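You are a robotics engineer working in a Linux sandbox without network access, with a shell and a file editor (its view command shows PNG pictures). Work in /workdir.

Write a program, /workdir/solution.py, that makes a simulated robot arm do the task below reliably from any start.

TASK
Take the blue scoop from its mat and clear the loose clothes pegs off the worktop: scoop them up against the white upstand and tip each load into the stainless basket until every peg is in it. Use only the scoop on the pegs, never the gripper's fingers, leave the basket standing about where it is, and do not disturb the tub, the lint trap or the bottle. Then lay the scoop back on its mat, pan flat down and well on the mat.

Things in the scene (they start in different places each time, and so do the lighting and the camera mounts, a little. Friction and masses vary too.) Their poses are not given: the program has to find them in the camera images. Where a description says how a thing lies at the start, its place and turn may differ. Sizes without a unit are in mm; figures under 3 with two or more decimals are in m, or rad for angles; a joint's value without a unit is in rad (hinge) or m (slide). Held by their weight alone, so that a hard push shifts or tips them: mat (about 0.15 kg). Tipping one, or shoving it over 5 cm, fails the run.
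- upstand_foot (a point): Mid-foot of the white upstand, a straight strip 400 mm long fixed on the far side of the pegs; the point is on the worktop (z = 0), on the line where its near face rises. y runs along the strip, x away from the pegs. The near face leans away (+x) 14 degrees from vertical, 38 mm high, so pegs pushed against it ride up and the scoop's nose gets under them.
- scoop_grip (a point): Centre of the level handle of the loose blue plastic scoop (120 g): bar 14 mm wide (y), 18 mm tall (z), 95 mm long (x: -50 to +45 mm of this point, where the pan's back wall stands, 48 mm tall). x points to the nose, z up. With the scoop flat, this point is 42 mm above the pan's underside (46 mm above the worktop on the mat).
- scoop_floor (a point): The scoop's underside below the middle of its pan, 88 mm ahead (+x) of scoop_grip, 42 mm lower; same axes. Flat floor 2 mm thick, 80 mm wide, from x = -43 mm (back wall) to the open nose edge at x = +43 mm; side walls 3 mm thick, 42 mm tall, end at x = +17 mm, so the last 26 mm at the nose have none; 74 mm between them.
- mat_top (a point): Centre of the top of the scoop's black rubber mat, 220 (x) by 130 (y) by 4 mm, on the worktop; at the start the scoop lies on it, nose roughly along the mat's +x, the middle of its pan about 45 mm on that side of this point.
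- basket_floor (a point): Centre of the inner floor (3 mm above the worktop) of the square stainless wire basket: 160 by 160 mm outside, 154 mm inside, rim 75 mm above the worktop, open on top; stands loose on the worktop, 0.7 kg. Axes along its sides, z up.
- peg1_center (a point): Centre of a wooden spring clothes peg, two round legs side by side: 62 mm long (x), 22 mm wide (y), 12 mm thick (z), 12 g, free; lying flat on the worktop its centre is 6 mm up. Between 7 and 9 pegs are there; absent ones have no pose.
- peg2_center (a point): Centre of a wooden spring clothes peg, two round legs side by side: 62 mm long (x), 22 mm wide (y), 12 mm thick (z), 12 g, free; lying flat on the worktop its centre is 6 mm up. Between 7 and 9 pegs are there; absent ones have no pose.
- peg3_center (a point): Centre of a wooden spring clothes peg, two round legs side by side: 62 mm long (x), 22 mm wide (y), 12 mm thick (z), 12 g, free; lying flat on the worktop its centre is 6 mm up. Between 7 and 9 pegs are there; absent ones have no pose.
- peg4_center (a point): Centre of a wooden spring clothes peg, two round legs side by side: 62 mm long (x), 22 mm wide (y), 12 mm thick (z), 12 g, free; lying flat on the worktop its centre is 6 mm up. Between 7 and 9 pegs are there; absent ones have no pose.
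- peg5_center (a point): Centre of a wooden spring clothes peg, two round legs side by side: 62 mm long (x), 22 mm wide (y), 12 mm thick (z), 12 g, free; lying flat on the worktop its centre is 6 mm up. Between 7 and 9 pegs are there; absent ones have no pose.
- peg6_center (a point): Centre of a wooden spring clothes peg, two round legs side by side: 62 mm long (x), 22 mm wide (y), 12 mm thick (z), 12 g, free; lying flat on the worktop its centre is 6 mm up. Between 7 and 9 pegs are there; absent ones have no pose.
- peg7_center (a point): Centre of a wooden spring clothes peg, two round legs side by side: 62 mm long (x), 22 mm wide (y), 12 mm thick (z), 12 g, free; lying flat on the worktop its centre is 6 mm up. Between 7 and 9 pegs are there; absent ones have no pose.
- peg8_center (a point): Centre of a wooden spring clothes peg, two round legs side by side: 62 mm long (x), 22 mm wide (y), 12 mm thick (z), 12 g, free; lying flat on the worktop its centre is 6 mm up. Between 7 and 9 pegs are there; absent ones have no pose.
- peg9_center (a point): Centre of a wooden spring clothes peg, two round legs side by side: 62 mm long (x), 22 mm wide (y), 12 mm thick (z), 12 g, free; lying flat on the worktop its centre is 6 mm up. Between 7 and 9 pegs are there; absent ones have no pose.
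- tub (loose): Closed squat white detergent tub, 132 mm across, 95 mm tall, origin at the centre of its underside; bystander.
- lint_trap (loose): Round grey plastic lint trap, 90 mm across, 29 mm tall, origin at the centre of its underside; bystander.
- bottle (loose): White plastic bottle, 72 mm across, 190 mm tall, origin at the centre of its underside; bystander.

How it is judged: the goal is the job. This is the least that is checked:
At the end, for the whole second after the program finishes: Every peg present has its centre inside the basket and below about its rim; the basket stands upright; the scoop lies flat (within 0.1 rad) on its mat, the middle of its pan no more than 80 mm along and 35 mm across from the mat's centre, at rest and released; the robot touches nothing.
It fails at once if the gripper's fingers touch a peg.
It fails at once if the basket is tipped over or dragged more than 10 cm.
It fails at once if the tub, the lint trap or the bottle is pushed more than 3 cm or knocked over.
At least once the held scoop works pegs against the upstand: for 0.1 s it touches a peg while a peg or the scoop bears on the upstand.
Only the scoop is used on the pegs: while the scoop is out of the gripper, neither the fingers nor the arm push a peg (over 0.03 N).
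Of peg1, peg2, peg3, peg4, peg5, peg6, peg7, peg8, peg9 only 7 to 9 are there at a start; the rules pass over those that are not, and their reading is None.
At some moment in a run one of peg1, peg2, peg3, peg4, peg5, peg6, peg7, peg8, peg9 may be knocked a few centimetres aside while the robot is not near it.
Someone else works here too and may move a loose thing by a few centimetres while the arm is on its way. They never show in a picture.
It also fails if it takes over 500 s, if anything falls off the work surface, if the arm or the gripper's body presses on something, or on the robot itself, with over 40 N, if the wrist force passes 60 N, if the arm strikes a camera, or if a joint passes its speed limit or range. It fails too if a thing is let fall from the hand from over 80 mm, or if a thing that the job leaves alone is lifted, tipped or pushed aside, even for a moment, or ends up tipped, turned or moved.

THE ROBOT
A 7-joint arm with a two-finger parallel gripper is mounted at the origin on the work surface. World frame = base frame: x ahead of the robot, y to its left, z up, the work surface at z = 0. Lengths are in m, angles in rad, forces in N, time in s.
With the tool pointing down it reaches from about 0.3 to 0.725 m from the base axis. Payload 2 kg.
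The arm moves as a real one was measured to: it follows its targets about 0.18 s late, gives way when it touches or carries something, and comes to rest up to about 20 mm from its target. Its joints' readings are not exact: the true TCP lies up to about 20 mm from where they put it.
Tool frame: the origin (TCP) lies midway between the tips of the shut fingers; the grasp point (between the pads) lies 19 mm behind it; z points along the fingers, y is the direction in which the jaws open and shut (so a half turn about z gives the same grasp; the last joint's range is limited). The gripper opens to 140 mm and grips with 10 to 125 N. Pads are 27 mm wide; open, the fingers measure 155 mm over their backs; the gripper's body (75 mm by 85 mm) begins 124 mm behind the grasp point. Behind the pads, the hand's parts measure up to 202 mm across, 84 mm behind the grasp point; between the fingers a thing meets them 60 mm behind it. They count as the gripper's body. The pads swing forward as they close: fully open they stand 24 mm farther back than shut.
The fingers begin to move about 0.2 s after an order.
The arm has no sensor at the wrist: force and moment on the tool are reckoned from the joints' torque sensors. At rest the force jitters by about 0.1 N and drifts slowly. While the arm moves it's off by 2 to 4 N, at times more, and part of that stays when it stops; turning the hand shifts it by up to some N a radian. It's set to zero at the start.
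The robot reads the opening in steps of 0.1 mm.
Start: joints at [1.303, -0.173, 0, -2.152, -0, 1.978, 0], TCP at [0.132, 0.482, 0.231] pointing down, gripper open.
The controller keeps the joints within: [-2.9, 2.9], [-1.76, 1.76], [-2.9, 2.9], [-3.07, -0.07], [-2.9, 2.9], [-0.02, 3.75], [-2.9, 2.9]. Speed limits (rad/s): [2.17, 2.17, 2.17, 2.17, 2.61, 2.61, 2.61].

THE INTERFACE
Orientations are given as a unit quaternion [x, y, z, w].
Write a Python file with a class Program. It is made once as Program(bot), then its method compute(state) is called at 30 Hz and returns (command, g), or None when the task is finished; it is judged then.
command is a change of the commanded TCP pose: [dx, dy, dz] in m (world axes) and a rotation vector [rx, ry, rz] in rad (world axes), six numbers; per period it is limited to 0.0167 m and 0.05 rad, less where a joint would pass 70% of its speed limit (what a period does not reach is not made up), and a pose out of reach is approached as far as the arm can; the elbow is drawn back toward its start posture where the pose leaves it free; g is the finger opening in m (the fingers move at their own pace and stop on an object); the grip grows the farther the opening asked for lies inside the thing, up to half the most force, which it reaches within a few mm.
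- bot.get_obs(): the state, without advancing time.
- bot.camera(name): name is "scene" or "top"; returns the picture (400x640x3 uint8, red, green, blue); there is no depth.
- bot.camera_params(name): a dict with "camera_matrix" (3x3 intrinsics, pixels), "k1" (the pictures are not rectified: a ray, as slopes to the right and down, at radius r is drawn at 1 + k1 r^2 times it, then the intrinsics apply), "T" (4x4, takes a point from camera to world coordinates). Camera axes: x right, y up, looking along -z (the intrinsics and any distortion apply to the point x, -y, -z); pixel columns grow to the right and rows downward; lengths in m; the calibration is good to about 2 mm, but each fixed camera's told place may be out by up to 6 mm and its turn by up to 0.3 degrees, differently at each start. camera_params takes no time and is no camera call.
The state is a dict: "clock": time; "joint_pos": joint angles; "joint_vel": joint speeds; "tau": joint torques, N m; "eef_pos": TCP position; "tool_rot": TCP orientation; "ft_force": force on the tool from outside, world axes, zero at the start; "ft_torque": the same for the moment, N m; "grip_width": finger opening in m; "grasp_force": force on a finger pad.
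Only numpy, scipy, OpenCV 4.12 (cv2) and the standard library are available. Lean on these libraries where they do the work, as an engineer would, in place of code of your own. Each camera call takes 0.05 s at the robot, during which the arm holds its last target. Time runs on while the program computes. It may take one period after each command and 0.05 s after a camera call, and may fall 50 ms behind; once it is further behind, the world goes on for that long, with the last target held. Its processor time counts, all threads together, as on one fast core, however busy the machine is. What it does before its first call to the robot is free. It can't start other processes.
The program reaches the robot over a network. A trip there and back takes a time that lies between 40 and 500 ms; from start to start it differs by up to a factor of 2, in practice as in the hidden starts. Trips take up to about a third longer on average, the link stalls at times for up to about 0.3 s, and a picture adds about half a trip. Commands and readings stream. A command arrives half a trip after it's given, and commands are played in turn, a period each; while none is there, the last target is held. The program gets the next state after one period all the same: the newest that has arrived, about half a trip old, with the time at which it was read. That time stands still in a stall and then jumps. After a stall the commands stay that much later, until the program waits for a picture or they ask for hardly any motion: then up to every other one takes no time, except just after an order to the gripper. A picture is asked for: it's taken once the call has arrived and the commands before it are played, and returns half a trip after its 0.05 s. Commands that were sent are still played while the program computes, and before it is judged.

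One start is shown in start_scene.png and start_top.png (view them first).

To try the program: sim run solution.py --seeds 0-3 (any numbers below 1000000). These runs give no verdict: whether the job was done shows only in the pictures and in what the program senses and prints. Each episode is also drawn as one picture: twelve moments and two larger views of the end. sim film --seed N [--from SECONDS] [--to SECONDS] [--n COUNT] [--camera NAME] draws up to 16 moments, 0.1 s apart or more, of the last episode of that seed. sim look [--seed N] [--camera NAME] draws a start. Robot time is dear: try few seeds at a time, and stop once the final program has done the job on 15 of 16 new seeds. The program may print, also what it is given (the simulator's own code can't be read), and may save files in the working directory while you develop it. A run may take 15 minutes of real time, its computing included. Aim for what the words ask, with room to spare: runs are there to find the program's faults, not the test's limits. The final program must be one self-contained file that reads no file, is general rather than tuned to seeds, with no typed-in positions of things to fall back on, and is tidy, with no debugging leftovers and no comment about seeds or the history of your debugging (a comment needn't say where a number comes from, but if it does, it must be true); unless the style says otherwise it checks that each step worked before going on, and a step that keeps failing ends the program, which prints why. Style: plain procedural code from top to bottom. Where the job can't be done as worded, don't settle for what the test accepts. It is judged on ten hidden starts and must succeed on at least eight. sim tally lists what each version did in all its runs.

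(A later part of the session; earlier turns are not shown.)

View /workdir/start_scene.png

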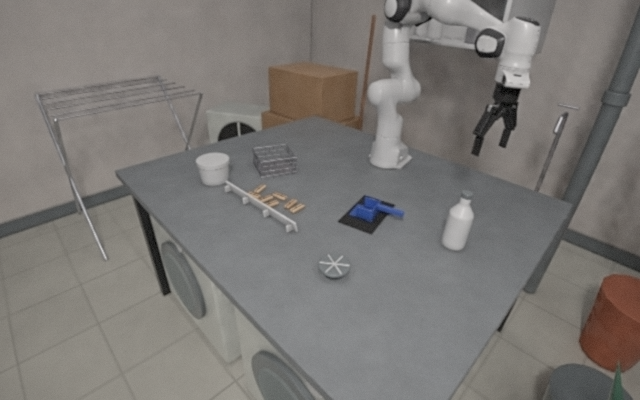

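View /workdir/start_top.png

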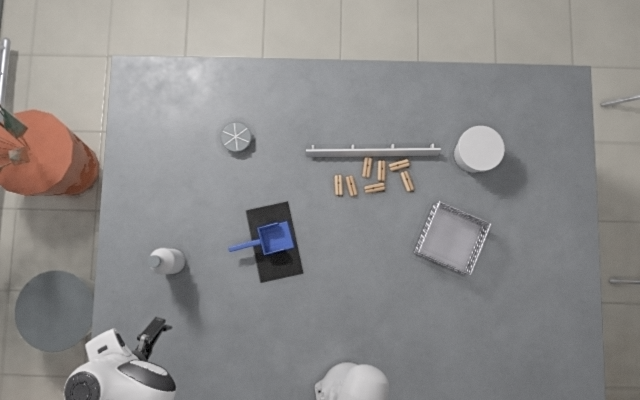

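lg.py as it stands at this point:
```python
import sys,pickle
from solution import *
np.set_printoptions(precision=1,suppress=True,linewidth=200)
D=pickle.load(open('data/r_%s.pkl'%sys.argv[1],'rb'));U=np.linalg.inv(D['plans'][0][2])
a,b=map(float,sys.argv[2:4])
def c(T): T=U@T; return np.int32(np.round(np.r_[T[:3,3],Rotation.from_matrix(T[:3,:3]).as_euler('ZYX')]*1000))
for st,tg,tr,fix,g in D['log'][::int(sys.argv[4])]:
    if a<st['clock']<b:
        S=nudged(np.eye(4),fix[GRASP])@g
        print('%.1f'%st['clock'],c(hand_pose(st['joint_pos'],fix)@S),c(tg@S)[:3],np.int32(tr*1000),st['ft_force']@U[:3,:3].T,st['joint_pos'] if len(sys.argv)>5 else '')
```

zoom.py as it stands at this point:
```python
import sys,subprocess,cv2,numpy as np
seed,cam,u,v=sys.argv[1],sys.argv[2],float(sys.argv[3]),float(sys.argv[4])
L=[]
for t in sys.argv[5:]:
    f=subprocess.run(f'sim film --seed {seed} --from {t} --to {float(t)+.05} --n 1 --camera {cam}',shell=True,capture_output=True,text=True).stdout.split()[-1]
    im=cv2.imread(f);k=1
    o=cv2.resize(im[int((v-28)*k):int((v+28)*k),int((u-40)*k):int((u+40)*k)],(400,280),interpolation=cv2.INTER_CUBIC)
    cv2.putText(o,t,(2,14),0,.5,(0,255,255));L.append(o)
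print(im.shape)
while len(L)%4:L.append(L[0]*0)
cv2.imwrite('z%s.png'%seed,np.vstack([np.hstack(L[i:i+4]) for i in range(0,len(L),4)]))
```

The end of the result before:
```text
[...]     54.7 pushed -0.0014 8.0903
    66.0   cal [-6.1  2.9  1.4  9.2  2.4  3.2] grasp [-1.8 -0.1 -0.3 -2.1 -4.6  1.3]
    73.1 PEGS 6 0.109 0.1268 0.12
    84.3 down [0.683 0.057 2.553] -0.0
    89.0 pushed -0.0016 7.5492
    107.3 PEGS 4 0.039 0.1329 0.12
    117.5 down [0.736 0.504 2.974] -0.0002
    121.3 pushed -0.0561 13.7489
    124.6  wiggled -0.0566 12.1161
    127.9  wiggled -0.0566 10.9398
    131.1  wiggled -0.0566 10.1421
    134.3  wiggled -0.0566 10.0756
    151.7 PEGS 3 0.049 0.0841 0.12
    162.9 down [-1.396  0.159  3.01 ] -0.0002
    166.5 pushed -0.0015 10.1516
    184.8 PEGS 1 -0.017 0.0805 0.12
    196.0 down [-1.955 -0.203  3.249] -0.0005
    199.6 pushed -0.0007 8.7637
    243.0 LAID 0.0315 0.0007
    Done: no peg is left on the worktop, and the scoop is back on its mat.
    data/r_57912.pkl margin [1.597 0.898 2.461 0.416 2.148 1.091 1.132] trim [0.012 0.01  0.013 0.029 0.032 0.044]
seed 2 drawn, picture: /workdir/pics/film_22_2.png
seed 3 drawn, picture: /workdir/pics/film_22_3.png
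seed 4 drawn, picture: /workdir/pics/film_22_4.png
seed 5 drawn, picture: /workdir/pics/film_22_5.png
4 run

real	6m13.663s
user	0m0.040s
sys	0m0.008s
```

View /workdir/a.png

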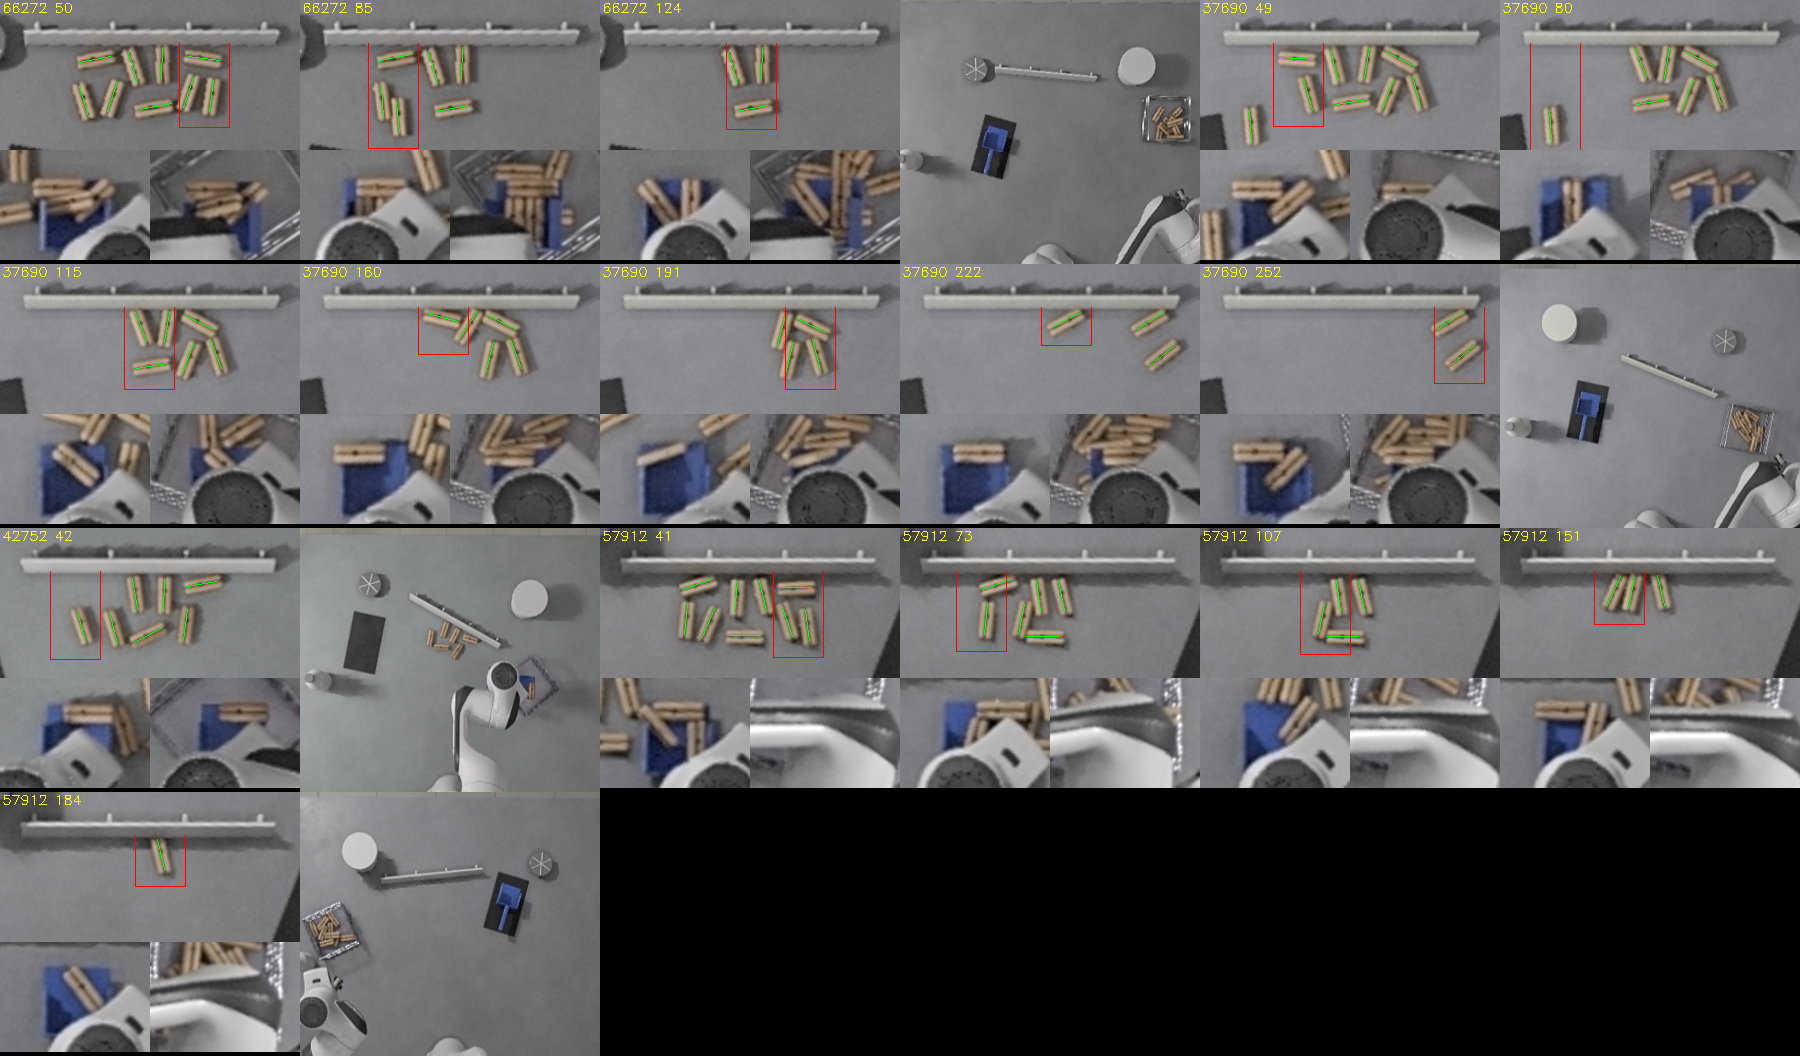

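```bash
cd /workdir; python3 lg.py 57912 120.5 128 9; python3 lg.py 37690 203 214 9; sed -i 's/v-28/v-42/;s/v+28/v+42/;s/u-40/u-60/;s/u+40/u+60/' zoom.py; python3 zoom.py 3 scene 272 192 202 203 204 205 207 208.5 210 211.5 212.5 213 213.5 214.5
```

View /workdir/z3.png

```text
120.7 [-57  37  -1 -16 126  -7] [-20  39  -7] [ 9  2  1 14 -9 14] [-9.8 -0.8  6.1] 
121.0 [-56  37  -1 -16 147  -8] [-20  39  -7] [ 9  2  1 16 -9 18] [-13.2   0.2   8.8] 
121.3 [-56  37  -1 -16 166  -7] [-20  39  -7] [ 9  2  1 18 -8 22] [-14.4  -1.1  11.3] 
121.6 [-56  37  -1 -14 169  -6] [-21  41  -7] [ 9  2  1 18 -8 22] [-14.7  -0.9  11.5] 
121.9 [-56  37  -1 -12 169  -5] [-26  45  -7] [ 9  2  1 18 -8 22] [-14.8  -1.1  11.3] 
122.2 [-56  38  -1 -12 169  -4] [-28  38  -7] [ 9  2  1 18 -8 22] [-13.7  -2.6  10.6] 
122.5 [-56  38  -1 -12 169  -4] [-28  34  -7] [ 9  2  1 18 -8 22] [-13.   -2.4  10.2] 
122.8 [-56  37  -1 -10 170  -3] [-28  43  -7] [ 9  2  1 18 -8 22] [-13.9   0.5  11.7] 
123.0 [-57  37  -1  -6 170   0] [-28  42  -7] [ 9  2  1 18 -8 22] [-13.3  -1.4  11.8] 
123.4 [-57  38  -1  -5 170   1] [-28  33  -7] [ 9  2  1 18 -8 22] [-11.3  -3.2  10.3] 
123.7 [-57  37  -1  -6 170   1] [-28  38  -7] [ 9  2  1 18 -8 22] [-12.7  -0.8  11.6] 
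124.0 [-57  37  -1  -6 171   1] [-28  41  -7] [ 9  2  1 18 -8 22] [-13.6  -0.   12.6] 
124.3 [-57  37  -1  -6 171   1] [-28  41  -7] [ 9  2  1 18 -8 24] [-12.3  -2.1  11.9] 
124.6 [-57  37  -1  -6 171   1] [-28  41  -7] [ 9  3  1 18 -8 26] [-12.2  -2.3  11.7] 
124.8 [-57  37  -1  -5 171   1] [-28  42  -7] [ 9  3  1 18 -8 26] [-11.9  -2.4  11.7] 
125.2 [-57  37  -1  -5 171   1] [-29  45  -7] [ 9  3  1 18 -8 26] [-11.9  -2.3  11.4] 
125.5 [-57  38  -1  -5 171   1] [-29  36  -7] [ 9  3  1 18 -8 26] [-11.1  -3.6  10.8] 
125.8 [-57  38  -1  -5 171   1] [-29  35  -7] [ 9  3  1 18 -8 26] [-11.1  -3.1  10.6] 
126.1 [-57  37  -1  -6 171   1] [-29  44  -7] [ 9  3  1 18 -8 26] [-13.5  -0.2  12.7] 
126.4 [-57  37  -1  -5 171   1] [-29  40  -7] [ 9  3  1 18 -8 26] [-11.6  -2.1  11.6] 
126.7 [-57  38  -1  -5 171   2] [-29  33  -7] [ 9  3  1 18 -8 26] [-9.7 -4.  10.1] 
127.0 [-57  37  -1  -6 171   2] [-29  40  -7] [ 9  3  1 18 -8 26] [-11.8  -0.6  12.1] 
127.3 [-57  37  -1  -6 171   2] [-29  41  -7] [ 9  3  1 18 -8 26] [-12.6  -0.8  12.2] 
127.6 [-57  37  -1  -5 171   2] [-29  41  -7] [ 9  4  1 18 -9 28] [-11.1  -2.3  10.9] 
127.9 [-57  37  -1  -5 171   2] [-29  41  -7] [ 9  4  1 18 -9 29] [-10.9  -2.6  10.8] 
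203.2 [-79 -97   0   0 110   1] [-54 -97  -7] [  9  -3   0 -12  -4 -13] [-0.5 -3.1  0.6] 
203.5 [-66 -97   0  -1 108   1] [-42 -97  -7] [  9  -3   0 -12  -4 -12] [-0.  -2.2  0.5] 
203.8 [-53 -97   0  -2 106   2] [-30 -97  -7] [  9  -3   0 -12  -3 -12] [-0.4 -1.1 -0.1] 
204.1 [-41 -96   0  -2 104   2] [-18 -97  -7] [  9  -3   0 -13  -3 -11] [-2.  -2.4  0.5] 
204.4 [-27 -96   0  -3 100   2] [ -6 -97  -7] [  9  -4   0 -13  -3 -10] [-0.5 -2.1  1. ] 
204.7 [-14 -96   0  -3  95   2] [  6 -97  -7] [  9  -4   0 -14  -3 -10] [-1.1 -1.   1.2] 
205.0 [ -9 -96   0  -3 101   2] [ 13 -97  -7] [  8  -4   0 -14  -3  -9] [-2.2 -1.6 -0.1] 
205.3 [  0 -97  -1  -2 109  -1] [ 13 -97  -7] [  8  -4   0 -15  -3  -8] [-7.9 -2.8  5.5] 
205.6 [  0 -97  -1  -2 122  -3] [ 13 -97  -7] [  8  -4   0 -14  -3  -8] [-10.3  -1.7   5.3] 
205.9 [  0 -97  -1  -2 126  -3] [ 13 -97  -7] [  8  -5   0 -14  -3  -7] [-10.6  -1.8   5.6] 
206.2 [  0 -97  -1  -2 126  -3] [ 12 -97  -6] [  8  -5   0 -13  -3  -7] [-10.5  -1.7   5.6] 
206.5 [  0 -97  -1  -2 126  -3] [  9 -97   0] [  8  -5   0 -12  -4  -7] [-10.5  -1.5   5.7] 
206.8 [  0 -97  -1  -2 126  -3] [  5 -97   7] [  8  -6   0 -12  -4  -6] [-10.4  -1.3   5.7] 
207.1 [  0 -97  -1   0 123  -4] [  4 -97  15] [  8  -6   0 -11  -4  -6] [-10.5  -0.9   7.3] 
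207.4 [  1 -97   0   9  64  -4] [  0 -97  20] [  8  -6   0 -10  -4  -7] [-7.7 -1.6  3. ] 
207.7 [  2 -97   1  15  15  -5] [-11 -97  21] [  8  -5   0  -9  -5 -10] [-5.6 -1.3  0.8] 
208.0 [   5 -100    4    6  -53   -8] [-23 -97  22] [  8  -5   0  -8  -5 -12] [ 0.7 -2.3 -3.5] 
208.3 [   2 -101    9    2  -74   -6] [-35 -97  22] [  9  -4   0  -6  -6 -13] [ 1.5 -2.  -3.2] 
208.6 [ -11 -102   11   -1  -75   -7] [-47 -97  23] [  9  -3   0  -4  -7 -13] [ 0.2 -2.8 -3.9] 
208.9 [ -23 -101   12   -1  -76   -7] [-58 -97  24] [  9  -2   0  -3  -7 -12] [ 1.5 -2.7 -3.8] 
209.2 [ -35 -101   13    0  -77   -7] [-60 -97  24] [ 10  -1   0  -1  -8 -12] [ 1.4 -2.1 -2.3] 
209.5 [ -46 -100   15    1  -79   -7] [-60 -97  24] [ 10   0   1  -1 -12 -12] [ 1.5 -2.1 -3.8] 
210.5 [-52 -98  19   4 -88  -7] [-60 -97  24] [ 10   0   3  -1 -16 -13] [ 2.2 -2.8 -4.4] 
210.8 [-52 -98  19   4 -89  -7] [-60 -97  40] [  9   0   3   0 -20 -14] [ 2.2 -2.9 -4.3] 
211.1 [-52 -98  19   4 -89  -7] [-60 -97  80] [  8   1   4   0 -23 -14] [ 2.3 -2.9 -4.5] 
211.4 [ -47  -97   29    5 -106   -5] [ -57 -110  108] [  6   3   5   0 -25 -15] [ 0.5 -3.2 -4.4] 
211.7 [ -51  -97   62    2 -112   -5] [ -52 -146  112] [  5   4   5   2 -23 -16] [ 1.  -2.2 -3. ] 
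212.0 [ -50 -101  100  -23 -125   -1] [ -48 -184  113] [  3   4   5   5 -19 -15] [ 0.7 -2.  -4.1] 
212.3 [ -48 -125  112 -139 -136   12] [ -47 -221  115] [  2   4   5   7 -11 -12] [ 0.2 -2.  -4.3] 
212.6 [ -48 -164  115 -292 -138   28] [ -49 -256  116] [ 0  3  6  7 -2 -8] [ 0.4 -2.3 -2.9] 
212.9 [ -49 -200  117 -447 -135   36] [ -53 -290  117] [ 0  2  6  4  6 -2] [-0.7 -1.3 -2.7] 
213.2 [ -51 -234  117 -586 -131   33] [ -59 -322  119] [ 0  1  5  1 14  3] [ 0.4 -1.8 -3.4] 
213.5 [ -54 -268  118 -725 -132   23] [ -65 -347  120] [ 0  0  5 -2 20 10] [-0.7 -0.7 -3.1] 
213.8 [ -59 -303  119 -871 -136   12] [ -67 -351  120] [ 0  0  5 -4 24 15] [ 0.5 -2.2 -5.3] 
(450, 1200, 3)
```

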